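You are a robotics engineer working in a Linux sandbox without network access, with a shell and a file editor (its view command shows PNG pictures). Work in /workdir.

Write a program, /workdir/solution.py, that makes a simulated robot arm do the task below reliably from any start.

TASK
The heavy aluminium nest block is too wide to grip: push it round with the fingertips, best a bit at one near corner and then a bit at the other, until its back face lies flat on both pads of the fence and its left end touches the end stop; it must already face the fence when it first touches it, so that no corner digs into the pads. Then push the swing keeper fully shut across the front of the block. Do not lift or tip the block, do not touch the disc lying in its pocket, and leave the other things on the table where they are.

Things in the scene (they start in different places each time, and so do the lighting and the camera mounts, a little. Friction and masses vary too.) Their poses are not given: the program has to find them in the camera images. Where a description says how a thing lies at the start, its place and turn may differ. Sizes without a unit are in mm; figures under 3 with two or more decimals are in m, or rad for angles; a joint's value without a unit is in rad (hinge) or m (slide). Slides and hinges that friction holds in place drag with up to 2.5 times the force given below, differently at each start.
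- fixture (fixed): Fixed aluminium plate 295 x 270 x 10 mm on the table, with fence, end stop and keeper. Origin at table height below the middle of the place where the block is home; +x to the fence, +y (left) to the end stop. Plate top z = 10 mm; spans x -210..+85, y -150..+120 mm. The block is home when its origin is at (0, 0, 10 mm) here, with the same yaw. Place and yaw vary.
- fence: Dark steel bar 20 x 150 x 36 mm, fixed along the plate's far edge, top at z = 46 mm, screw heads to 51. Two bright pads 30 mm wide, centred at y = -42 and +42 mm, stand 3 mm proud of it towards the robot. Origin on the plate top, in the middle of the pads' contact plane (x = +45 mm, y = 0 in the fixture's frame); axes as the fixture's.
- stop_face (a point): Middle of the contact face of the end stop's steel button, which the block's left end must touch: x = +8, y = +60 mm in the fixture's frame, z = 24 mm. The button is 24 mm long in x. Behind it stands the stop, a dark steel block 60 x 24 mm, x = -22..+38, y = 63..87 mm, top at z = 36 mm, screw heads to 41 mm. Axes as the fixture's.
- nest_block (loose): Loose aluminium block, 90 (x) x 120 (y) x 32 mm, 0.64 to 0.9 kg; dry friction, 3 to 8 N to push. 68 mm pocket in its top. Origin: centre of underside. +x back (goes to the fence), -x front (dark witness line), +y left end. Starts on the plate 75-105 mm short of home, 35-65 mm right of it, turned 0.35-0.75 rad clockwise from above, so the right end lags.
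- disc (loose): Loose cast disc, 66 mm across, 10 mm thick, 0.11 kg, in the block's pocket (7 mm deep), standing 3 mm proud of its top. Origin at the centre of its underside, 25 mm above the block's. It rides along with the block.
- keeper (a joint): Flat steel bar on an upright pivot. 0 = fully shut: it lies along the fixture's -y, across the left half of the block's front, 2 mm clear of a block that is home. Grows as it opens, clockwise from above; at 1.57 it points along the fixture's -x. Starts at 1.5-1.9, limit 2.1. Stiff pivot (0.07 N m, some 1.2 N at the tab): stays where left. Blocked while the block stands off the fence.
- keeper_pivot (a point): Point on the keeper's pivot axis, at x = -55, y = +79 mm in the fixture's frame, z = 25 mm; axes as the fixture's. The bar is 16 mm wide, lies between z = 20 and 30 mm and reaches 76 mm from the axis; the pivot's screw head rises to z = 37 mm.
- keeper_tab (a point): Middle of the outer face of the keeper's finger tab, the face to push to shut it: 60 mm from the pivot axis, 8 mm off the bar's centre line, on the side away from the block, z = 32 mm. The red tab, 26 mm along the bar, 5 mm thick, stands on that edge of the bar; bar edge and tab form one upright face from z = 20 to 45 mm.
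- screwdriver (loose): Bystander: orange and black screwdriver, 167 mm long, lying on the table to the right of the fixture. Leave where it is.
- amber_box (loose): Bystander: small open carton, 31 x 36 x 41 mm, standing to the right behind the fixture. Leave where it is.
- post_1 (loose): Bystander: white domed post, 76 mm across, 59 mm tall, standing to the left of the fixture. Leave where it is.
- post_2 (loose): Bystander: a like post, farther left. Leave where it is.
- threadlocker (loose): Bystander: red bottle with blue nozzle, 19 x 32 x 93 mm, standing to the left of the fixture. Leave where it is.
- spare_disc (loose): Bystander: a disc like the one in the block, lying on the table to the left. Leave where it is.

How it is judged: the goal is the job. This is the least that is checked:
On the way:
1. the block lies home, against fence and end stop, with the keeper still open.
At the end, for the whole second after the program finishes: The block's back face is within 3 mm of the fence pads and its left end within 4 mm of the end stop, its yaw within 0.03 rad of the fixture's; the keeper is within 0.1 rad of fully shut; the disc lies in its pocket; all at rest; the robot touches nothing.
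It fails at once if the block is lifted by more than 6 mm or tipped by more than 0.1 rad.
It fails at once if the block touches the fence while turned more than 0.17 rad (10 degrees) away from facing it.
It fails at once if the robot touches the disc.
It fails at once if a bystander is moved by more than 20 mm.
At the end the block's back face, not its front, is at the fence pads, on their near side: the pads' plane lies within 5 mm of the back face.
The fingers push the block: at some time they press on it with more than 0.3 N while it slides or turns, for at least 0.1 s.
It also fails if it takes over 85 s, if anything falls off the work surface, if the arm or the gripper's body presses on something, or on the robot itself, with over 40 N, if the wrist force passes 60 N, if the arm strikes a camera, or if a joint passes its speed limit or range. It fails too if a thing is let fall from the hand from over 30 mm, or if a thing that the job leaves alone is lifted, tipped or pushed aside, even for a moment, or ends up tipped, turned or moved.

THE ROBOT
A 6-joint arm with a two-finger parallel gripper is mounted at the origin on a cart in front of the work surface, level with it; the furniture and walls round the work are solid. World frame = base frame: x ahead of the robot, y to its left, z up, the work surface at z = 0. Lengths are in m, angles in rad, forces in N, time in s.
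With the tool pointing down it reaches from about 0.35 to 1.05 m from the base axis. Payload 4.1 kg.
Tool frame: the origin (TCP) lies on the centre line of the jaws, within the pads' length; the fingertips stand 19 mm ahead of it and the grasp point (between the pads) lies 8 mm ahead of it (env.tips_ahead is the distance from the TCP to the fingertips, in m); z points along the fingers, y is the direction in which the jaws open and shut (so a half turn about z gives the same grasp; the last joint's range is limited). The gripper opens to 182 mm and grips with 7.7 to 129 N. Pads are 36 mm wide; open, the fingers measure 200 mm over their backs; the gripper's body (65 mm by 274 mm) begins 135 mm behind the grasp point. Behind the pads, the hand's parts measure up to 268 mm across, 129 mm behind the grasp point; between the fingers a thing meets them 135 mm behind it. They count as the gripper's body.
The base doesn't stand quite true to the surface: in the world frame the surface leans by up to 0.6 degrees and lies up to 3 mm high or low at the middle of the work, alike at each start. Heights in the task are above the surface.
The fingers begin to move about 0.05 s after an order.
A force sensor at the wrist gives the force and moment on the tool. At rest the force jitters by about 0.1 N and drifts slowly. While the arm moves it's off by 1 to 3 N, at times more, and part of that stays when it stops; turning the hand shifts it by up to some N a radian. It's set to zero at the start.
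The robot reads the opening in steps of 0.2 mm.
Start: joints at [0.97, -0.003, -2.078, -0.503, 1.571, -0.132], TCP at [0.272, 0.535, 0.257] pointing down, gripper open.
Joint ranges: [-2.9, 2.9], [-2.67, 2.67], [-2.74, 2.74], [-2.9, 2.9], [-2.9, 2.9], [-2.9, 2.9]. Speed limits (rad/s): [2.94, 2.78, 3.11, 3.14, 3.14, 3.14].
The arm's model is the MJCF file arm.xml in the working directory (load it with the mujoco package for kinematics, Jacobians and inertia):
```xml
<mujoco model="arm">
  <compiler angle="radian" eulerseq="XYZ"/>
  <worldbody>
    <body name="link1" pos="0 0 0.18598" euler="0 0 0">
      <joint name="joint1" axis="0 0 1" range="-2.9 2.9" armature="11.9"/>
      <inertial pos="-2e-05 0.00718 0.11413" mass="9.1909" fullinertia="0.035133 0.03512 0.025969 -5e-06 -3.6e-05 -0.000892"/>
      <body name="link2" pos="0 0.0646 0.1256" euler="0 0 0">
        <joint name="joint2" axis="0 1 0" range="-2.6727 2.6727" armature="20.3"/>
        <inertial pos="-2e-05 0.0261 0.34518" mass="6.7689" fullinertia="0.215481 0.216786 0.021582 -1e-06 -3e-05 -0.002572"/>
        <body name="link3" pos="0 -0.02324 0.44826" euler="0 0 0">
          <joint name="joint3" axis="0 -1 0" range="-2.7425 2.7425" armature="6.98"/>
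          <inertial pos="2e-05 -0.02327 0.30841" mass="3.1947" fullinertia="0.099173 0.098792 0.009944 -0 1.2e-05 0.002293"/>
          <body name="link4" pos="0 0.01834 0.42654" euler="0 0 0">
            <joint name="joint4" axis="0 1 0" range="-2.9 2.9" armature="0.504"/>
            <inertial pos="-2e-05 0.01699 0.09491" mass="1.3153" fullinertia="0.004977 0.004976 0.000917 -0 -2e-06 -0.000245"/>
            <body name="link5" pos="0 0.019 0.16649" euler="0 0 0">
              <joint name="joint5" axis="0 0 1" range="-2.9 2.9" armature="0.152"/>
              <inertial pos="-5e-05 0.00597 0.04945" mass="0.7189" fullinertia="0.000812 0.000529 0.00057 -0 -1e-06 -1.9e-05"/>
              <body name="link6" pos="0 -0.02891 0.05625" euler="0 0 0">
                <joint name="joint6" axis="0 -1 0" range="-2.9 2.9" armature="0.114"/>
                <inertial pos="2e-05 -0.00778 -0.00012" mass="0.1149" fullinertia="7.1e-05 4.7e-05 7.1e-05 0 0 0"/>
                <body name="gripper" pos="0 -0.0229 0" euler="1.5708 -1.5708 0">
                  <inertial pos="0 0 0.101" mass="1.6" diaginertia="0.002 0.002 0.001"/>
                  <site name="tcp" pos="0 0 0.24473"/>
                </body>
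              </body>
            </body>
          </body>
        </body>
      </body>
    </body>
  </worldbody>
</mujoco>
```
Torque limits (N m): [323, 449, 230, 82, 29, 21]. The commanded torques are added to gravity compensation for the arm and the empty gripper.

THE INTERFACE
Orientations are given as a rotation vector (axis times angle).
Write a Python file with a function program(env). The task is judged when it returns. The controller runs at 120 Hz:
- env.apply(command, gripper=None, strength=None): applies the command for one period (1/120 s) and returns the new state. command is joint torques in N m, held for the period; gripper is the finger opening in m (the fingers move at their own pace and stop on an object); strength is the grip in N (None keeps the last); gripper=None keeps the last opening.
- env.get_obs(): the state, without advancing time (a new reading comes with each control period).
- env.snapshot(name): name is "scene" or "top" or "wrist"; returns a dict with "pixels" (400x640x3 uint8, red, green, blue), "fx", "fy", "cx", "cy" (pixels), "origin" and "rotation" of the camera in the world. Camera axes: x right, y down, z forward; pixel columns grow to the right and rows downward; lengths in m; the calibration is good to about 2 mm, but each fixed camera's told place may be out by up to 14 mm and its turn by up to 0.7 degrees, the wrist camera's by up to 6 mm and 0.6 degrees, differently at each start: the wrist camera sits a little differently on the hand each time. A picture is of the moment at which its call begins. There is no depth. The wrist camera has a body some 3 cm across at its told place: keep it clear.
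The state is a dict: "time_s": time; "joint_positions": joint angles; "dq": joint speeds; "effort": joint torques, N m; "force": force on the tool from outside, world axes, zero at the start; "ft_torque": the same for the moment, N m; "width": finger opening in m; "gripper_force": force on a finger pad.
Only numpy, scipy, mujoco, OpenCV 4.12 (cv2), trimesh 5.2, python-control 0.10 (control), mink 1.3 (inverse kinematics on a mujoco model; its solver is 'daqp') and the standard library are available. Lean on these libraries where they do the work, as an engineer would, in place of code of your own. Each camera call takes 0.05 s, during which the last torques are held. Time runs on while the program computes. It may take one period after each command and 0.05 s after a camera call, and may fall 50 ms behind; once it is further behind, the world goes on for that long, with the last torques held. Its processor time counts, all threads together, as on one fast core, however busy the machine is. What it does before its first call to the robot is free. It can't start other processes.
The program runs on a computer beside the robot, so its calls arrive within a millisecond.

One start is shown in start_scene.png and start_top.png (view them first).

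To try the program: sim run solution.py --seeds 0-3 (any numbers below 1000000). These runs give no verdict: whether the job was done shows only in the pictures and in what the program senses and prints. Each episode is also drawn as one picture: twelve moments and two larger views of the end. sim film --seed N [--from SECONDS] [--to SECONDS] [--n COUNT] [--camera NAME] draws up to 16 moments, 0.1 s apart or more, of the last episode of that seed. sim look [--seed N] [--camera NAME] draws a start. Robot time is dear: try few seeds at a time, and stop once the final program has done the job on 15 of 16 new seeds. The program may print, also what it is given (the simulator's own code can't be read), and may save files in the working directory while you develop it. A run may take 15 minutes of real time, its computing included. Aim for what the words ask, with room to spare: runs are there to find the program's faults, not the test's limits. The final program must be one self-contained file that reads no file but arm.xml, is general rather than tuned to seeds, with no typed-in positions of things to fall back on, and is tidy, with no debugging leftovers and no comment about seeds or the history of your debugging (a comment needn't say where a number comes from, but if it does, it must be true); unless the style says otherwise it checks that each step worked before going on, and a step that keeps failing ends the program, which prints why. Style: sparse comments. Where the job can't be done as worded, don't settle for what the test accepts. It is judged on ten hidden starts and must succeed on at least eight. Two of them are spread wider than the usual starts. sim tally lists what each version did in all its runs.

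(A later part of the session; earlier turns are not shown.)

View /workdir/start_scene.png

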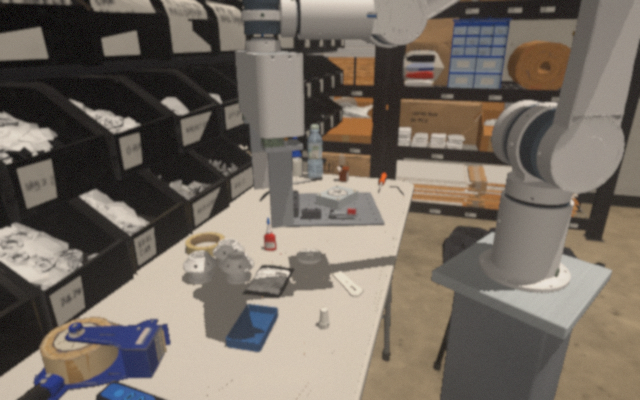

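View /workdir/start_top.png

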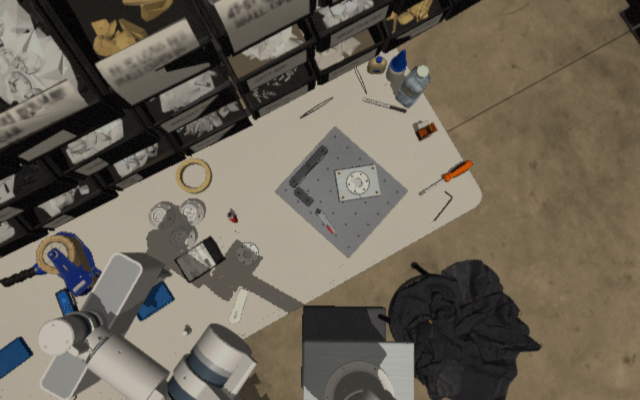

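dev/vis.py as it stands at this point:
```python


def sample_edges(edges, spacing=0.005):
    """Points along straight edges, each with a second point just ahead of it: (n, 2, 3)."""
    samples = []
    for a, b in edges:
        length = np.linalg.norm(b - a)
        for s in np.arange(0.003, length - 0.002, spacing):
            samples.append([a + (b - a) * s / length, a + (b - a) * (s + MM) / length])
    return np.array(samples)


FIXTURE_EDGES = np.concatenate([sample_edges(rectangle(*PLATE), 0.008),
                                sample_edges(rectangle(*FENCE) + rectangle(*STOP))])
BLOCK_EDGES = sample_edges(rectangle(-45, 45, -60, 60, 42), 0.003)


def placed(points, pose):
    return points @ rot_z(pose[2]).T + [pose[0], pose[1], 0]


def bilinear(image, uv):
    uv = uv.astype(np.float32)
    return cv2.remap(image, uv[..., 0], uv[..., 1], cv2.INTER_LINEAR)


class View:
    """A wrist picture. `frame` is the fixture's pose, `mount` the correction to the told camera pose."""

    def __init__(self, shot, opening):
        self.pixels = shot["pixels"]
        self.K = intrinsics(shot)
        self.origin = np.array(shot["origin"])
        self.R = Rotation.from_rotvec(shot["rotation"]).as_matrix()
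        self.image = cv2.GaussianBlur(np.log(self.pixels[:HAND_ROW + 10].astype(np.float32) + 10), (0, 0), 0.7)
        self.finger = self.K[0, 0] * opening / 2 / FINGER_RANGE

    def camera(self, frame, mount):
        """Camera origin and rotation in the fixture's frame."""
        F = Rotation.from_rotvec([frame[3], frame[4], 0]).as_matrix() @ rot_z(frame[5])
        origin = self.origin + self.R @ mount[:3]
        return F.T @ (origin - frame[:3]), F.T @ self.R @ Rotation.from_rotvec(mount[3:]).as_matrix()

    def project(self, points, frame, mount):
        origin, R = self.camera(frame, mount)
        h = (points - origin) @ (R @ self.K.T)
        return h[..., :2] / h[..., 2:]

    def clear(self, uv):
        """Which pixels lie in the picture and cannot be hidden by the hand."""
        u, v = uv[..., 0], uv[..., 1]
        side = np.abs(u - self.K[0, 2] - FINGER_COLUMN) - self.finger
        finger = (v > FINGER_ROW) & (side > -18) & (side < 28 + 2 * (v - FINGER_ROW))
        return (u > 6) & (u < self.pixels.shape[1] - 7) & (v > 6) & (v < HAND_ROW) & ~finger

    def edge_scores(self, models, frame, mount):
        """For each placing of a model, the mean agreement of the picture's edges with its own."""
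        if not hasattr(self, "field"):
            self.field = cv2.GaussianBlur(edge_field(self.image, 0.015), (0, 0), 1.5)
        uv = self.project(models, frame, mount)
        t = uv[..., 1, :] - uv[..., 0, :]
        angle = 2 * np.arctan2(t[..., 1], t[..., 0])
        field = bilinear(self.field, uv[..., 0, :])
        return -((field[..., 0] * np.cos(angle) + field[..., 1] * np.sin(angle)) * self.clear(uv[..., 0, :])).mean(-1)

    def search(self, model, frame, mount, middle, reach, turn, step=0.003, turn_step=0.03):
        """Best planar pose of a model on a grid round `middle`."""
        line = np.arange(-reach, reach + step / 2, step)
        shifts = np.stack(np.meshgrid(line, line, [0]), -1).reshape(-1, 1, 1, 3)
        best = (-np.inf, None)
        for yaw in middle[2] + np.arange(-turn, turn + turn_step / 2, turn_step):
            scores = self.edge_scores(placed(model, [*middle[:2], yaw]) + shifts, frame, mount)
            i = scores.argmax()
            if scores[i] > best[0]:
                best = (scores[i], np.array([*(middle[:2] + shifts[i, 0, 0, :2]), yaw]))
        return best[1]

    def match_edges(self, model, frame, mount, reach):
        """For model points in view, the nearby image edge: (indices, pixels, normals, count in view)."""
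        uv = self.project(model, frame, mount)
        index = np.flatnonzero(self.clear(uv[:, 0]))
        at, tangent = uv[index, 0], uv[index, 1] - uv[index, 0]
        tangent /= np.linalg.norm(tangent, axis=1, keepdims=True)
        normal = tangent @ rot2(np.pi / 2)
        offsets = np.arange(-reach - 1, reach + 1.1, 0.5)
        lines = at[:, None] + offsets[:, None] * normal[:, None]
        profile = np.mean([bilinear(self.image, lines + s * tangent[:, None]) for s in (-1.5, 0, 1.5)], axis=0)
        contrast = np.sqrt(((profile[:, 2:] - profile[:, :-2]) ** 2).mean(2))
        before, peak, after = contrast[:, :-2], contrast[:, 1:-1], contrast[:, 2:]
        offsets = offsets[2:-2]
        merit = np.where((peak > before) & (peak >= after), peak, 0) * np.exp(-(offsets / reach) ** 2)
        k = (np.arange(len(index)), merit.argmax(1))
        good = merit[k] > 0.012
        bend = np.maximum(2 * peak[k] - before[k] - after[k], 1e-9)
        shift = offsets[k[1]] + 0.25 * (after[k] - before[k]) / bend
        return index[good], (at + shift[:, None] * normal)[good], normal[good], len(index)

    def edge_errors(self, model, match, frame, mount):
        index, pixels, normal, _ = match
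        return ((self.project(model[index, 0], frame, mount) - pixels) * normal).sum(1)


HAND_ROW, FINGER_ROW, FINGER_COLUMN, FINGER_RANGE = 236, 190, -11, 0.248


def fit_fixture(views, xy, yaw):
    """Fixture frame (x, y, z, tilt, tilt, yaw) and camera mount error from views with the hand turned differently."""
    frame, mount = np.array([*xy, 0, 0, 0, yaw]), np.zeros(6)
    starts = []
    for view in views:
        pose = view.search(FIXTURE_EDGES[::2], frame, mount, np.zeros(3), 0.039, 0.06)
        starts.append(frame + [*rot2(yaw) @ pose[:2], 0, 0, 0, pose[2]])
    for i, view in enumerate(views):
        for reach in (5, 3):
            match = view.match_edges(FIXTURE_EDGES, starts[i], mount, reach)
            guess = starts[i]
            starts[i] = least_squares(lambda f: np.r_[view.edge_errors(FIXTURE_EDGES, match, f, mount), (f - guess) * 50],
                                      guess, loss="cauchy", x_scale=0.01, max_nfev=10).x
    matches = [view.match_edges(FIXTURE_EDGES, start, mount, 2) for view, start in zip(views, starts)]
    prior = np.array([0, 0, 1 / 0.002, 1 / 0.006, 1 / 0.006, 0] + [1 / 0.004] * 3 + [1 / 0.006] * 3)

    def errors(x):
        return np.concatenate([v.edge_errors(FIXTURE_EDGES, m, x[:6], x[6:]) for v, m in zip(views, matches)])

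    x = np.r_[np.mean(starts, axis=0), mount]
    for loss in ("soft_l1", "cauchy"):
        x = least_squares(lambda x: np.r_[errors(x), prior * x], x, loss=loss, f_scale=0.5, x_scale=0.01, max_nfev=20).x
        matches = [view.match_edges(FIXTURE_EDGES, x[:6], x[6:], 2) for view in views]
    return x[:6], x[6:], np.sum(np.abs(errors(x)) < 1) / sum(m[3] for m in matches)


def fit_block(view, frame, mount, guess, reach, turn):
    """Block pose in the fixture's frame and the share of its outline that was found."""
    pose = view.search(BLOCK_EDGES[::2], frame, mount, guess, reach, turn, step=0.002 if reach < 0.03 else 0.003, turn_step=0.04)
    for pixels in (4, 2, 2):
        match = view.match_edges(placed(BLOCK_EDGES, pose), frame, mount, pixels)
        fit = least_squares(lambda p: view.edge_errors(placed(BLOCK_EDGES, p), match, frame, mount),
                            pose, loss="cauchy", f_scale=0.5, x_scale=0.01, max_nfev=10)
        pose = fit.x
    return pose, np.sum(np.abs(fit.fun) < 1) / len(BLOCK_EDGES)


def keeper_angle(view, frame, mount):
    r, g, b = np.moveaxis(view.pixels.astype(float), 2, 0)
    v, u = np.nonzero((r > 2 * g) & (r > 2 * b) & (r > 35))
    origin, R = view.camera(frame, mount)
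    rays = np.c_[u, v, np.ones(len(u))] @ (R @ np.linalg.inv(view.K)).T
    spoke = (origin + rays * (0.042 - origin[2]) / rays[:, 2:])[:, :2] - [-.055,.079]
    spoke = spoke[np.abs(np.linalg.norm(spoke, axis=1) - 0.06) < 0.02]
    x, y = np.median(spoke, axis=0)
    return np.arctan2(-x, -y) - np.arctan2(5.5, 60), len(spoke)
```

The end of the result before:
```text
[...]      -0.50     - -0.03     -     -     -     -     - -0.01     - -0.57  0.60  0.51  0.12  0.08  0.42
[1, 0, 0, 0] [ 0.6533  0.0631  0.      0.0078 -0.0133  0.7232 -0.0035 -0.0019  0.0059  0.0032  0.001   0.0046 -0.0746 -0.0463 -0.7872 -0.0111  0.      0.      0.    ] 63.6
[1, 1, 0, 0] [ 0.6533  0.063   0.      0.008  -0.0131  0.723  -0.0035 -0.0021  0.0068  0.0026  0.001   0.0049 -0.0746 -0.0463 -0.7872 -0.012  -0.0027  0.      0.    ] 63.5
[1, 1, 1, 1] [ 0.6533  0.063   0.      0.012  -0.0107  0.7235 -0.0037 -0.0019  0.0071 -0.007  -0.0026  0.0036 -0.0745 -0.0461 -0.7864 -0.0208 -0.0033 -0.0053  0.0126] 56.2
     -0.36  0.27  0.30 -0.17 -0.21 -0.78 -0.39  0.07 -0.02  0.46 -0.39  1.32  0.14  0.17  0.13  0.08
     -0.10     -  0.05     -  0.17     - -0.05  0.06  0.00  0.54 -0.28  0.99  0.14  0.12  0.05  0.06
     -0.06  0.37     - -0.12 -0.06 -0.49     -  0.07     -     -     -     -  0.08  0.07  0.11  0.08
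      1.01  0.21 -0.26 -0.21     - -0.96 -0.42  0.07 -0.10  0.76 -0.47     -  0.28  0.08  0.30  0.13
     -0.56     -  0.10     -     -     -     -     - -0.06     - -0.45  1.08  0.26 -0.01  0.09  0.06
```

```bash
cd /workdir; cat > solution.py <<'E'
"""Push the nest block home against fence and end stop, then shut the keeper.

Planar poses are (x, y, yaw) in the fixture's frame unless said otherwise.
"""
import cv2
import mujoco
import numpy as np
from scipy.optimize import least_squares
from scipy.spatial.transform import Rotation

cv2.setNumThreads(1)

DT = 1 / 120
MM = 1e-3

# Top faces as (x0, x1, y0, y1, z) in mm.
PLATE = (-210, 85, -150, 120, 10)
FENCE = (48, 68, -75, 75, 46)
STOP = (-22, 38, 63, 87, 36)
BLOCK = (-45, 45, -60, 60, 42)
HALF_X, HALF_Y = 0.045, 0.060
PIVOT = np.array([-0.055, 0.079])
TAB_RADIUS, TAB_FACE, TAB_MIDDLE = 0.060, 0.008, 0.0055

FINGER_EDGE = 0.018
PUSH_OPENING = 0.060
PUSH_HEIGHT, TRAVEL_HEIGHT = 0.024, 0.075
STAND_OFF = 0.007
SEAT_FORCE, KEEPER_FORCE, JAM_FORCE = 15.0, 8.0, 22.0

# Where the hand shows in the wrist picture (pixels), and the fingertips' range from that camera.
HAND_ROW, FINGER_ROW, FINGER_COLUMN, FINGER_RANGE = 236, 190, -11, 0.248
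CAMERA_IN_HAND = np.array([0.064, -0.008, 0])


class Failure(Exception):
    pass


def rot2(a):
    return np.array([[np.cos(a), -np.sin(a)], [np.sin(a), np.cos(a)]])


def rot_z(a):
    return Rotation.from_rotvec([0, 0, a]).as_matrix()


def compose(a, b):
    return np.array([*(a[:2] + rot2(a[2]) @ b[:2]), a[2] + b[2]])


def swung(pose, centre, angle):
    return np.array([*(centre + rot2(angle) @ (pose[:2] - centre)), pose[2] + angle])


def smooth(s):
    return s ** 3 * (10 - 15 * s + 6 * s * s)


# ---------------------------------------------------------------- arm

class Arm:
    """Tracks world tool poses (x, y, z, yaw) with the tool pointing down."""

    KP, KD, KI = 1600.0, 70.0, 9000.0
    MAX_TORQUE = 0.8 * np.array([323, 449, 230, 82, 29, 21])
    DRY_FRICTION = np.array([27.0, 21.0, 16.5, 5.0, 0.0, 1.05])
    VISCOUS_FRICTION = np.array([35.0, 30.0, 17.0, 2.4, 0.0, 0.5])
    MAX_ANGLE = np.array([2.9, 2.67, 2.74, 2.9, 2.9, 2.9]) - 0.05

    def __init__(self, env):
        self.env = env
        self.model = mujoco.MjModel.from_xml_path("arm.xml")
        self.model.opt.gravity[:] = 0
        self.data = mujoco.MjData(self.model)
        self.obs = env.get_obs()
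        p, R = self.fk(self.obs["joint_positions"])
        self.pose = np.array([*p, np.arctan2(R[1, 0], R[0, 0])])
        self.q = self.ik(self.pose, self.obs["joint_positions"])
        self.dq, self.integral = np.zeros(6), np.zeros(6)
        self.force, self.force_zero = np.zeros(3), np.zeros(3)
        self.opening = None

    def fk(self, q):
        self.data.qpos[:] = q
        mujoco.mj_kinematics(self.model, self.data)
        return self.data.site_xpos[0].copy(), self.data.site_xmat[0].reshape(3, 3).copy()

    def ik(self, pose, q):
        goal = rot_z(pose[3]) @ np.diag([1.0, -1.0, -1.0])
        J = np.zeros((6, 6))
        for _ in range(2):
            p, R = self.fk(q)
            mujoco.mj_comPos(self.model, self.data)
            mujoco.mj_jacSite(self.model, self.data, J[:3], J[3:], 0)
            q = q + np.linalg.solve(J, np.r_[pose[:3] - p, Rotation.from_matrix(goal @ R.T).as_rotvec()])
        return q

    def step(self, pose):
        q_next = self.ik(pose, self.q)
        if np.any(np.abs(q_next) > self.MAX_ANGLE):
            raise Failure("the motion would take a joint out of its range")
        dq_next = (q_next - self.q) / DT
        q, dq = self.obs["joint_positions"], self.obs["dq"]
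        error = self.q - q
        self.integral = np.clip(self.integral + self.KI * error * DT, -25, 25)
        acceleration = (np.clip((dq_next - self.dq) / DT, -12, 12) + self.KP * error
                        + self.KD * ((dq_next + self.dq) / 2 - dq) + self.integral)
        self.data.qpos[:], self.data.qvel[:] = q, dq
        mujoco.mj_forward(self.model, self.data)
        torque = np.zeros(6)
        mujoco.mj_mulM(self.model, self.data, torque, acceleration)
        torque += self.data.qfrc_bias + self.DRY_FRICTION * np.tanh(dq_next / 0.001) + self.VISCOUS_FRICTION * dq_next
        self.pose, self.q, self.dq = pose, q_next, dq_next
        self.obs = self.env.apply(np.clip(torque, -self.MAX_TORQUE, self.MAX_TORQUE), gripper=self.opening)
        self.force += 0.3 * (self.obs["force"] - self.force_zero - self.force)

    def hold(self, seconds):
        for _ in range(round(seconds / DT)):
            self.step(self.pose)

    def zero_force(self):
        self.hold(0.15)
        self.force_zero, self.force = self.force_zero + self.force, np.zeros(3)

    def follow(self, path, seconds, limit, profile=smooth):
        """Follows path(0..1); stops and returns False if the force passes the limit."""
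        n = max(round(seconds / DT), 1)
        for i in range(1, n + 1):
            self.step(path(profile(i / n)))
            if np.linalg.norm(self.force) > limit:
                return False
        return True

    def move(self, goal, speed=0.35, limit=JAM_FORCE):
        start, change = self.pose, goal - self.pose
        distance, turn = np.linalg.norm(change[:3]), abs(change[3])
        seconds = max(1.5 * distance / speed, 2.6 * np.sqrt(distance), turn, 0.9 * np.sqrt(turn), 0.2)
        return self.follow(lambda s: start + s * change, seconds, limit)

    def snapshot(self, camera):
        """Takes a picture at rest; joint friction holds the arm until the next command."""
        self.hold(0.1)
        self.integral[:] = 0
        self.obs = self.env.apply(np.zeros(6))
        return self.env.snapshot(camera)


# ---------------------------------------------------------------- vision

def outline(box):
    x0, x1, y0, y1, z = box
    corners = np.array([[x0, y0, z], [x1, y0, z], [x1, y1, z], [x0, y1, z]]) * MM
    return [(corners[i], corners[(i + 1) % 4]) for i in range(4)]


def sample_outline(box, spacing):
    """Points along a top face's edges, each paired with a point just ahead of it: (n, 2, 3)."""
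    samples = []
    for a, b in outline(box):
        length = np.linalg.norm(b - a)
        for s in np.arange(0.003, length - 0.002, spacing):
            samples.append([a + (b - a) * s / length, a + (b - a) * (s + MM) / length])
    return np.array(samples)


FIXTURE_EDGES = np.concatenate([sample_outline(PLATE, 0.008), sample_outline(FENCE, 0.005), sample_outline(STOP, 0.005)])
BLOCK_EDGES = sample_outline(BLOCK, 0.003)


def placed(points, pose):
    return points @ rot_z(pose[2]).T + [pose[0], pose[1], 0]


def grid(reach, step):
    n = round(reach / step)
    return np.arange(-n, n + 1) * step


def intrinsics(shot):
    return np.array([[shot["fx"], 0, shot["cx"]], [0, shot["fy"], shot["cy"]], [0, 0, 1]])


def bilinear(image, uv):
    uv = uv.astype(np.float32)
    return cv2.remap(image, uv[..., 0], uv[..., 1], cv2.INTER_LINEAR)


def edge_field(image):
    """Gradient direction (angle doubled, so without polarity), its length saturating with contrast."""
    image = np.log(image)
    gx, gy = cv2.Sobel(image, -1, 1, 0, scale=1 / 8), cv2.Sobel(image, -1, 0, 1, scale=1 / 8)
    xx, yy, xy = (gx * gx).mean(2), (gy * gy).mean(2), (gx * gy).mean(2)
    return cv2.GaussianBlur(np.dstack([xx - yy, 2 * xy]) / (xx + yy + 0.015 ** 2)[..., None], (0, 0), 1.5)


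def find_fixture(shot):
    """Rough world pose of the fixture, by matching its outline in a plan view of the top picture."""
    cell, corner, size, radius = 0.004, np.array([0.05, -0.45]), (450, 550), 52
    plane = np.array([[cell / 2, 0, corner[0]], [0, cell / 2, corner[1]], [0, 0, 0.015]])
    plane -= np.outer(shot["origin"], [0, 0, 1])
    to_picture = intrinsics(shot) @ Rotation.from_rotvec(shot["rotation"]).as_matrix().T @ plane
    plan = cv2.warpPerspective(shot["pixels"].astype(np.float32) + 10, to_picture, size,
                               flags=cv2.INTER_LINEAR | cv2.WARP_INVERSE_MAP, borderMode=cv2.BORDER_REPLICATE)
    field = edge_field(plan)[::2, ::2].copy()
    middle = np.array([PLATE[0] + PLATE[1], PLATE[2] + PLATE[3]]) * MM / 2
    candidates = []
    for yaw in np.arange(-np.pi / 2, 0.75 * np.pi, 0.04):
        template = np.zeros((2 * radius + 1, 2 * radius + 1, 2), np.float32)
        for edge in outline(PLATE) + outline(FENCE) + outline(STOP):
            a, b = (rot2(yaw) @ (p[:2] - middle) / cell + radius for p in edge)
            angle = 2 * np.arctan2(b[1] - a[1], b[0] - a[0])
            cv2.line(template, np.rint(a).astype(int), np.rint(b).astype(int), (-np.cos(angle), -np.sin(angle)))
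        template /= np.linalg.norm(template, axis=2).sum()
        _, score, _, at = cv2.minMaxLoc(cv2.matchTemplate(field, template, cv2.TM_CCORR))
        candidates.append((score, *(corner + (np.array(at) + radius) * cell - rot2(yaw) @ middle), yaw))
    score, *pose = max(candidates)
    if score < 0.25:
        raise Failure("the fixture is not to be seen in the top picture")
    return np.array(pose)


class View:
    """A wrist picture.

    `calibration` holds the fixture's world pose (x, y, yaw, z, two tilts) and then the error
    of the told camera pose (shift and turn, camera axes).
    """

    def __init__(self, shot, opening):
        self.pixels = shot["pixels"]
        self.K = intrinsics(shot)
        self.origin = np.array(shot["origin"])
        self.R = Rotation.from_rotvec(shot["rotation"]).as_matrix()
        self.image = cv2.GaussianBlur(self.pixels[:HAND_ROW + 10].astype(np.float32) + 10, (0, 0), 0.7)
        self.field = edge_field(self.image)
        self.finger_offset = self.K[0, 0] * opening / 2 / FINGER_RANGE

    def camera(self, calibration):
        """Camera origin and rotation in the fixture's frame."""
        x, y, yaw, z, *tilt = calibration[:6]
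        F = Rotation.from_rotvec([*tilt, 0]).as_matrix() @ rot_z(yaw)
        origin = self.origin + self.R @ calibration[6:9]
        return F.T @ (origin - [x, y, z]), F.T @ self.R @ Rotation.from_rotvec(calibration[9:]).as_matrix()

    def project(self, points, calibration):
        origin, R = self.camera(calibration)
        h = (points - origin) @ (R @ self.K.T)
        return h[..., :2] / h[..., 2:]

    def visible(self, uv):
        u, v = uv[..., 0], uv[..., 1]
        side = np.abs(u - self.K[0, 2] - FINGER_COLUMN) - self.finger_offset
        finger = (v > FINGER_ROW) & (side > -18) & (side < 28 + 2 * (v - FINGER_ROW))
        return (u > 6) & (u < self.pixels.shape[1] - 7) & (v > 6) & (v < HAND_ROW) & ~finger

    def scores(self, model, calibration, middle, shifts, turns):
        """Agreement of a model's edges with the picture's on a grid of poses, indexed [turn, x, y]."""
        offsets = np.stack(np.meshgrid(shifts, shifts, [0], indexing="ij"), -1).reshape(-1, 1, 1, 3)
        scores = []
        for turn in turns:
            uv = self.project(placed(model, middle + [0, 0, turn]) + offsets, calibration)
            at, tangent = uv[..., 0, :], uv[..., 1, :] - uv[..., 0, :]
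            angle = 2 * np.arctan2(tangent[..., 1], tangent[..., 0])
            field = bilinear(self.field, at)
            agreement = -field[..., 0] * np.cos(angle) - field[..., 1] * np.sin(angle)
            scores.append((agreement * self.visible(at)).mean(1))
        return np.reshape(scores, (len(turns), len(shifts), len(shifts)))

    def match(self, model, calibration, reach):
        """The picture's edge near each visible model point: (model indices, pixels, normals)."""
        uv = self.project(model, calibration)
        index = np.flatnonzero(self.visible(uv[:, 0]))
        if len(index) < 10:
            raise Failure("the work is out of the wrist camera's view")
        at, tangent = uv[index, 0], uv[index, 1] - uv[index, 0]
        tangent /= np.linalg.norm(tangent, axis=1, keepdims=True)
        normal = tangent @ rot2(np.pi / 2)
        offsets = grid(reach + 1, 0.5)
        lines = at[:, None] + offsets[:, None] * normal[:, None]
        profile = np.mean([bilinear(self.image, lines + s * tangent[:, None]) for s in (-1.5, 0, 1.5)], axis=0)
        contrast = np.linalg.norm((profile[:, 2:] - profile[:, :-2]) / profile.mean(1, keepdims=True), axis=2)
        before, peak, after = contrast[:, :-2], contrast[:, 1:-1], contrast[:, 2:]
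        offsets = offsets[2:-2]
        merit = np.where((peak > before) & (peak >= after), peak, 0) * np.exp(-(offsets / reach) ** 2)
        k = (np.arange(len(index)), merit.argmax(1))
        shift = offsets[k[1]] + 0.25 * (after[k] - before[k]) / np.maximum(2 * peak[k] - before[k] - after[k], 1e-9)
        found = merit[k] > 0.02
        return index[found], (at + shift[:, None] * normal)[found], normal[found]

    def errors(self, model, calibration, match):
        index, pixels, normals = match
        return ((self.project(model[index, 0], calibration) - pixels) * normals).sum(1)

    def agreement(self, model, calibration):
        """Share of the visible model points that have an edge within a pixel."""
        errors = self.errors(model, calibration, self.match(model, calibration, 2))
        return np.sum(np.abs(errors) < 1) / self.visible(self.project(model[:, 0], calibration)).sum()

    def fit_block(self, calibration, guess, reach, turn):
        """The block's pose, or None if its outline is not found."""
        shifts, turns = grid(reach, 0.002 if reach < 0.03 else 0.003), grid(turn, 0.04)
        scores = self.scores(BLOCK_EDGES[::2], calibration, guess, shifts, turns)
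        k, i, j = np.unravel_index(scores.argmax(), scores.shape)
        pose = guess + [shifts[i], shifts[j], turns[k]]
        for pixels in (4, 2, 2):
            match = self.match(placed(BLOCK_EDGES, pose), calibration, pixels)
            if len(match[0]) < 0.4 * len(BLOCK_EDGES):
                return None
            pose = least_squares(lambda p: self.errors(placed(BLOCK_EDGES, p), calibration, match), pose,
                                 loss="cauchy", f_scale=0.5, x_scale=0.01, max_nfev=10).x
        return pose if self.agreement(placed(BLOCK_EDGES, pose), calibration) > 0.65 else None

    def keeper_angle(self, calibration):
        """The keeper's angle from its red tab, or None if the tab is not seen."""
        r, g, b = np.moveaxis(self.pixels.astype(float), 2, 0)
        v, u = np.nonzero((r > 2 * g) & (r > 2 * b) & (r > 30))
        origin, R = self.camera(calibration)
        rays = np.c_[u, v, np.ones(len(u))] @ (R @ np.linalg.inv(self.K)).T
        spokes = (origin + rays * (0.042 - origin[2]) / rays[:, 2:])[:, :2] - PIVOT
        spokes = spokes[np.abs(np.linalg.norm(spokes, axis=1) - TAB_RADIUS) < 0.02]
        if len(spokes) < 30:
            return None
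        x, y = np.median(spokes, axis=0)
        return np.arctan2(-x, -y) - np.arctan2(TAB_MIDDLE, TAB_RADIUS)


def calibrate(views, rough):
    """Fits the fixture's pose and the camera's mounting error to views with the hand turned differently."""
    calibration = np.r_[rough, np.zeros(9)]
    step = 0.003
    shifts, turns = grid(0.048, step), grid(0.06, 0.02)
    maps = [view.scores(FIXTURE_EDGES[::2], calibration, np.zeros(3), shifts, turns) for view in views]
    axes = [view.camera(calibration)[1][:2, :2] for view in views]
    candidates = []
    for mount in np.stack(np.meshgrid(grid(0.012, step), grid(0.012, step)), -1).reshape(-1, 2):
        total = sum(np.roll(m, np.rint(a @ mount / step).astype(int), (1, 2)) for m, a in zip(maps, axes))
        k, i, j = np.unravel_index(total.argmax(), total.shape)
        candidates.append((total.max(), shifts[i], shifts[j], turns[k], *mount))
    best = np.array(max(candidates))
    calibration[:3], calibration[6:8] = compose(rough, best[1:4]), best[4:]

    prior = np.r_[0, 0, 0, 1 / 0.002, [1 / 0.003] * 2, [1 / 0.004] * 3, [1 / 0.006] * 3]
    for pixels in (5, 4, 3, 2, 2):
        matches = [view.match(FIXTURE_EDGES, calibration, pixels) for view in views]
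        calibration = least_squares(
            lambda c: np.concatenate([v.errors(FIXTURE_EDGES, c, m) for v, m in zip(views, matches)] + [prior * c]),
            calibration, loss="soft_l1" if pixels > 3 else "cauchy", f_scale=0.5, x_scale=0.01, max_nfev=10).x
    return calibration, min(view.agreement(FIXTURE_EDGES, calibration) for view in views)


# ---------------------------------------------------------------- the job

class Job:
    def __init__(self, env):
        self.arm = Arm(env)
        self.tips_ahead = env.tips_ahead
        self.fixture = self.calibration = self.block = self.keeper = None
        self.hand = None

    def tool_pose(self, hand, height):
        x, y, yaw = compose(self.fixture, hand)
        return np.array([x, y, height + self.tips_ahead, yaw])

    def hand_pose(self):
        x, y, _, yaw = self.arm.pose
        return np.array([*rot2(-self.fixture[2]) @ ([x, y] - self.fixture[:2]), yaw - self.fixture[2]])

    def go(self, hand, height, speed=0.35):
        if not self.arm.move(self.tool_pose(hand, height), speed):
            raise Failure("the hand met something on its way")

    def lift(self):
        if self.arm.pose[2] < TRAVEL_HEIGHT + self.tips_ahead - MM:
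            self.arm.move(self.tool_pose(self.hand_pose(), TRAVEL_HEIGHT), limit=np.inf)

    def set_down(self, hand, opening):
        self.lift()
        self.arm.opening = opening
        self.go(hand, TRAVEL_HEIGHT)
        self.arm.zero_force()
        if not self.arm.move(self.tool_pose(hand, PUSH_HEIGHT), speed=0.06, limit=8.0):
            raise Failure("the fingertips came down on something")
        self.arm.zero_force()

    def stroke(self, path, seconds, limit=JAM_FORCE, profile=smooth):
        return self.arm.follow(lambda s: self.tool_pose(path(s), PUSH_HEIGHT), seconds, limit, profile)

    def slide(self, shift, speed, limit=JAM_FORCE, profile=smooth):
        start = self.hand_pose()
        seconds = max(np.linalg.norm(shift) / speed, 0.3)
        return self.stroke(lambda s: start + s * np.array([*shift, 0]), seconds, limit, profile)

    def back_off(self, direction, distance=0.004):
        self.slide(-distance * direction, 0.02, limit=np.inf)

    def view(self):
        return View(self.arm.snapshot("wrist"), self.arm.obs["width"])

    def view_from(self, camera, height):
        self.lift()
        self.go(compose(np.array(camera), -CAMERA_IN_HAND), height)
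        return self.view()

    def survey(self):
        self.fixture = find_fixture(self.arm.snapshot("top"))
        self.arm.opening = 0.18
        for height in (0.2, 0.24):
            views = [self.view_from(camera, height + rise) for camera, rise in
                     (((-0.10, -0.015, 1.2), 0), ((-0.045, -0.015, -0.3), 0.03), ((-0.02, -0.015, -1.7), -0.02))]
            self.calibration, agreement = calibrate(views, self.fixture)
            if agreement < 0.7:
                continue
            self.fixture = self.calibration[:3]
            for view in reversed(views):
                if self.block is None:
                    self.block = view.fit_block(self.calibration, np.array([-0.09, -0.05, -0.65]), 0.051, 0.68)
                if self.keeper is None:
                    self.keeper = view.keeper_angle(self.calibration)
            if self.block is not None and self.keeper is not None:
                return
        raise Failure("fixture, block and keeper were not all found in the wrist pictures")

    def look_at_block(self, expected):
        """Measures the block from where the hand is or, failing that, from above."""
        self.block = self.view().fit_block(self.calibration, expected, 0.014, 0.2)
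        for turn in (0, -0.6):
            if self.block is None:
                view = self.view_from(expected + [0, 0, turn], 0.12)
                self.block = view.fit_block(self.calibration, expected, 0.03, 0.4)
        if self.block is None:
            raise Failure("the block was lost from sight")

    def behind_block(self, gap, offset=0.0):
        return compose(self.block, np.array([-HALF_X - FINGER_EDGE - gap, offset, 0]))

    def turn_block(self):
        """Short strokes led by the fingertip at the lagging corner; the other keeps the turn from running on."""
        offset = -0.016
        for _ in range(9):
            if abs(self.block[2]) < 0.04:
                return
            if self.arm.pose[2] > PUSH_HEIGHT + self.tips_ahead + MM:
                self.set_down(self.behind_block(STAND_OFF, offset), PUSH_OPENING)
            else:
                self.go(self.behind_block(0.003, offset), PUSH_HEIGHT)
            contact = self.behind_block(0, offset)
            angle = -self.block[2] / np.ceil(abs(self.block[2]) / 0.25)
            centre = compose(self.block, np.array([0.015, 0.075, 0]))[:2]
            if not (self.slide((contact - self.hand_pose())[:2], 0.012)
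                    and self.stroke(lambda s: swung(contact, centre, s * angle), 0.5 + 4 * abs(angle))):
                raise Failure("the block jammed while it was being turned")
            self.back_off(rot2(self.hand_pose()[2])[:, 0])
            self.look_at_block(swung(self.block, centre, angle))
        raise Failure("the block could not be turned to face the fence")

    def seat(self, direction, distance):
        """Pushes the block until it butts against something expected `distance` ahead."""
        free = max(distance - 0.004, 0)
        butted = not (self.slide(direction * free, 0.025, SEAT_FORCE)
                      and self.slide(direction * 0.012, 0.006, SEAT_FORCE, profile=lambda s: s))
        self.arm.hold(0.1)
        self.back_off(direction)
        return butted

    def push_to_stop(self):
        x, y, _ = self.block
        self.set_down(np.array([x, y - HALF_Y - FINGER_EDGE - STAND_OFF, -np.pi / 2]), PUSH_OPENING)
        if not self.seat(np.array([0, 1.0]), STAND_OFF - y):
            raise Failure("the end stop was not felt where it should be")
        self.block = np.array([x, 0, 0])

    def push_to_fence(self):
        self.set_down(self.behind_block(STAND_OFF), PUSH_OPENING)
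        self.look_at_block(self.block)
        if not self.seat(np.array([1.0, 0]), STAND_OFF - self.block[0]):
            raise Failure("the fence was not felt where it should be")
        self.look_at_block(np.zeros(3))

    def advance(self):
        if self.block[0] < -0.02:
            self.go(self.behind_block(0.003), PUSH_HEIGHT)
            self.slide(np.array([-0.015 - self.block[0] + 0.003, 0]), 0.025)
            self.back_off(np.array([1.0, 0]))
            self.look_at_block(np.array([-0.015, self.block[1], 0]))

    def shut_keeper(self):
        def at_tab(angle):
            return swung(np.array([*PIVOT - [TAB_FACE + FINGER_EDGE, TAB_RADIUS], 0]), PIVOT, -angle)

        start, near, past = self.keeper + STAND_OFF / TAB_RADIUS, 0.07, -0.12
        self.set_down(at_tab(start), 0.002)
        if self.stroke(lambda s: at_tab(start + s * (near - start)), 0.5 + 2 * abs(start - near), KEEPER_FORCE):
            self.stroke(lambda s: at_tab(near + s * (past - near)), 2.0, KEEPER_FORCE, profile=lambda s: s)
        self.back_off(rot2(self.hand_pose()[2])[:, 0], 0.008)
        view = self.view_from((-0.02, 0.01, 0), 0.1)
        self.keeper = view.keeper_angle(self.calibration)
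        self.look_at_block(self.block)

    def run(self):
        self.survey()
        self.turn_block()
        self.advance()
        self.push_to_stop()
        self.push_to_fence()
        self.shut_keeper()


def program(env):
    job = Job(env)
    try:
        job.run()
    except Failure as failure:
        print("Stopped:", failure)
E
cat > dev/hook.py <<'E'


def _install():
    import pickle
    np.set_printoptions(precision=4, suppress=True, linewidth=170)
    global program
    LOG, VIEWS, J = [], [], []
    step = Arm.step
    def logged(self, pose):
        step(self, pose)
        p, R = self.fk(self.obs['joint_positions'])
        LOG.append(np.r_[self.obs['time_s'], self.pose, p, np.arctan2(R[1,0],R[0,0]), self.force, self.obs['ft_torque'], self.obs['joint_positions']])
    Arm.step = logged
    snap = Arm.snapshot
    def snapshot(self, c):
        s = snap(self, c); VIEWS.append((c, s, self.obs['width'], self.obs['time_s'])); return s
    Arm.snapshot = snapshot
    init = Job.__init__
    def i2(self, env): init(self, env); J.append(self)
    Job.__init__ = i2
    fb = View.fit_block
    def fb2(self, c, g, r, t):
        p = fb(self, c, g, r, t)
        print('  t=%.1f exp'%J[0].arm.obs['time_s'], (g*[1e3,1e3,1]).round(3), 'got', None if p is None else ((p*[1e3,1e3,1]).round(3), round(float(self.agreement(placed(BLOCK_EDGES,p),c)),2)))
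        return p
    View.fit_block = fb2
    ka = View.keeper_angle
    def ka2(self, c):
        a = ka(self, c); print('  keeper', a); return a
    View.keeper_angle = ka2
    global calibrate
    cal = calibrate
    def calibrate(v, r):
        o = cal(v, r); print('  cal', r, o); return o
    prog = program
    def program(env):
        try: prog(env)
        finally:
            j = J[0]
            name = 'data/r_%d_%d.pkl' % (j.fixture[0]*200, j.fixture[1]*200)
            pickle.dump(dict(log=np.array(LOG), views=VIEWS, cal=j.calibration), open(name, 'wb')); print(name)
_install()
E
cat > dev/t6.py <<'E'
import sys,pickle,glob,time; sys.path.insert(0,'.')
from solution import *
np.set_printoptions(precision=4,suppress=True,linewidth=170)
for f in sorted(glob.glob('data/p1*')):
    d=pickle.load(open(f,'rb')); V=[View(s[0],s[3]) for s in d['S']]; r=find_fixture(d['top'])
    for sub in ([0,1,2],[0,2,4],[0,1,3],[0,1,2,3,4]):
        t=time.time(); c,q=calibrate([V[i] for i in sub],r); print(sub,c,round(q,2),round(time.time()-t,2),V[2].fit_block(c,np.array([-0.09, -0.05, -0.65]), 0.051, 0.68),time.time()-t)
E
OMP_NUM_THREADS=1 python dev/t6.py
```

```text
[0, 1, 2] [ 0.5955  0.1818  0.6571 -0.0003  0.013  -0.0081 -0.0021  0.0015 -0.0024  0.0028  0.0017  0.0002] 0.9 0.52 [-0.0861 -0.0541 -0.8486] 0.9583384990692139
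[0, 2, 4] [ 0.5953  0.1819  0.6575 -0.0003  0.0141 -0.01   -0.0031  0.0011 -0.0025  0.0021  0.0039  0.0003] 0.88 0.5 [-0.0858 -0.0546 -0.8486] 0.9475905895233154
[0, 1, 3] [ 0.5956  0.1816  0.6578 -0.0003  0.0121 -0.0068 -0.0017  0.001  -0.0028  0.0009  0.0012 -0.    ] 0.82 0.5 [-0.0863 -0.0537 -0.8494] 0.9838085174560547
[0, 1, 2, 3, 4] [ 0.5956  0.1817  0.6558 -0.0003  0.0113 -0.0079 -0.002   0.0022 -0.0025  0.0043  0.0012  0.0019] 0.88 1.11 [-0.0862 -0.054  -0.8491] 1.7364082336425781
[0, 1, 2] [ 0.6453  0.1101  0.6453  0.0003  0.0165 -0.0004 -0.0102 -0.002   0.0026  0.013   0.0087  0.0002] 0.52 0.74 [-0.0969 -0.0373 -0.8746] 1.312425136566162
[0, 2, 4] [ 0.647   0.1109  0.6367 -0.0002  0.0123 -0.0088 -0.0028 -0.0048 -0.002   0.0022 -0.0078 -0.0002] 0.84 0.72 [-0.0996 -0.0375 -0.8686] 1.285951852798462
[0, 1, 3] [ 0.6472  0.11    0.6429  0.0001 -0.0005  0.0116 -0.0021 -0.0047  0.0004  0.0031 -0.0087 -0.0019] 0.72 0.73 [-0.0999 -0.0353 -0.8738] 1.277038812637329
[0, 1, 2, 3, 4] [ 0.6483  0.1107  0.6262 -0.0002  0.0027  0.0019 -0.001  -0.0055 -0.0028 -0.     -0.0135  0.0097] 0.81 1.17 [-0.101  -0.0372 -0.8695] 1.7260010242462158
[0, 1, 2] [ 0.6534  0.0634  0.7283  0.0002  0.0092 -0.0069 -0.0034 -0.0019  0.0045  0.003   0.0016  0.0003] 0.96 0.7 [-0.0751 -0.0462 -0.7881] 1.2703595161437988
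[0, 2, 4] [ 0.6534  0.0634  0.7283  0.0003  0.0079 -0.0061 -0.0034 -0.0018  0.0041  0.003   0.0016  0.0001] 0.9 0.69 [-0.0752 -0.0462 -0.788 ] 1.2374382019042969
[0, 1, 3] [ 0.6534  0.0634  0.7286  0.0003  0.0084 -0.0067 -0.0036 -0.002   0.0042  0.0023  0.0021 -0.0003] 0.79 0.68 [-0.0752 -0.0461 -0.7877] 1.231203556060791
[0, 1, 2, 3, 4] [ 0.6534  0.0635  0.7284  0.0002  0.0082 -0.0066 -0.0036 -0.0015  0.0043  0.0036  0.002   0.0001] 0.79 1.13 [-0.0751 -0.0462 -0.788 ] 1.681391716003418
```

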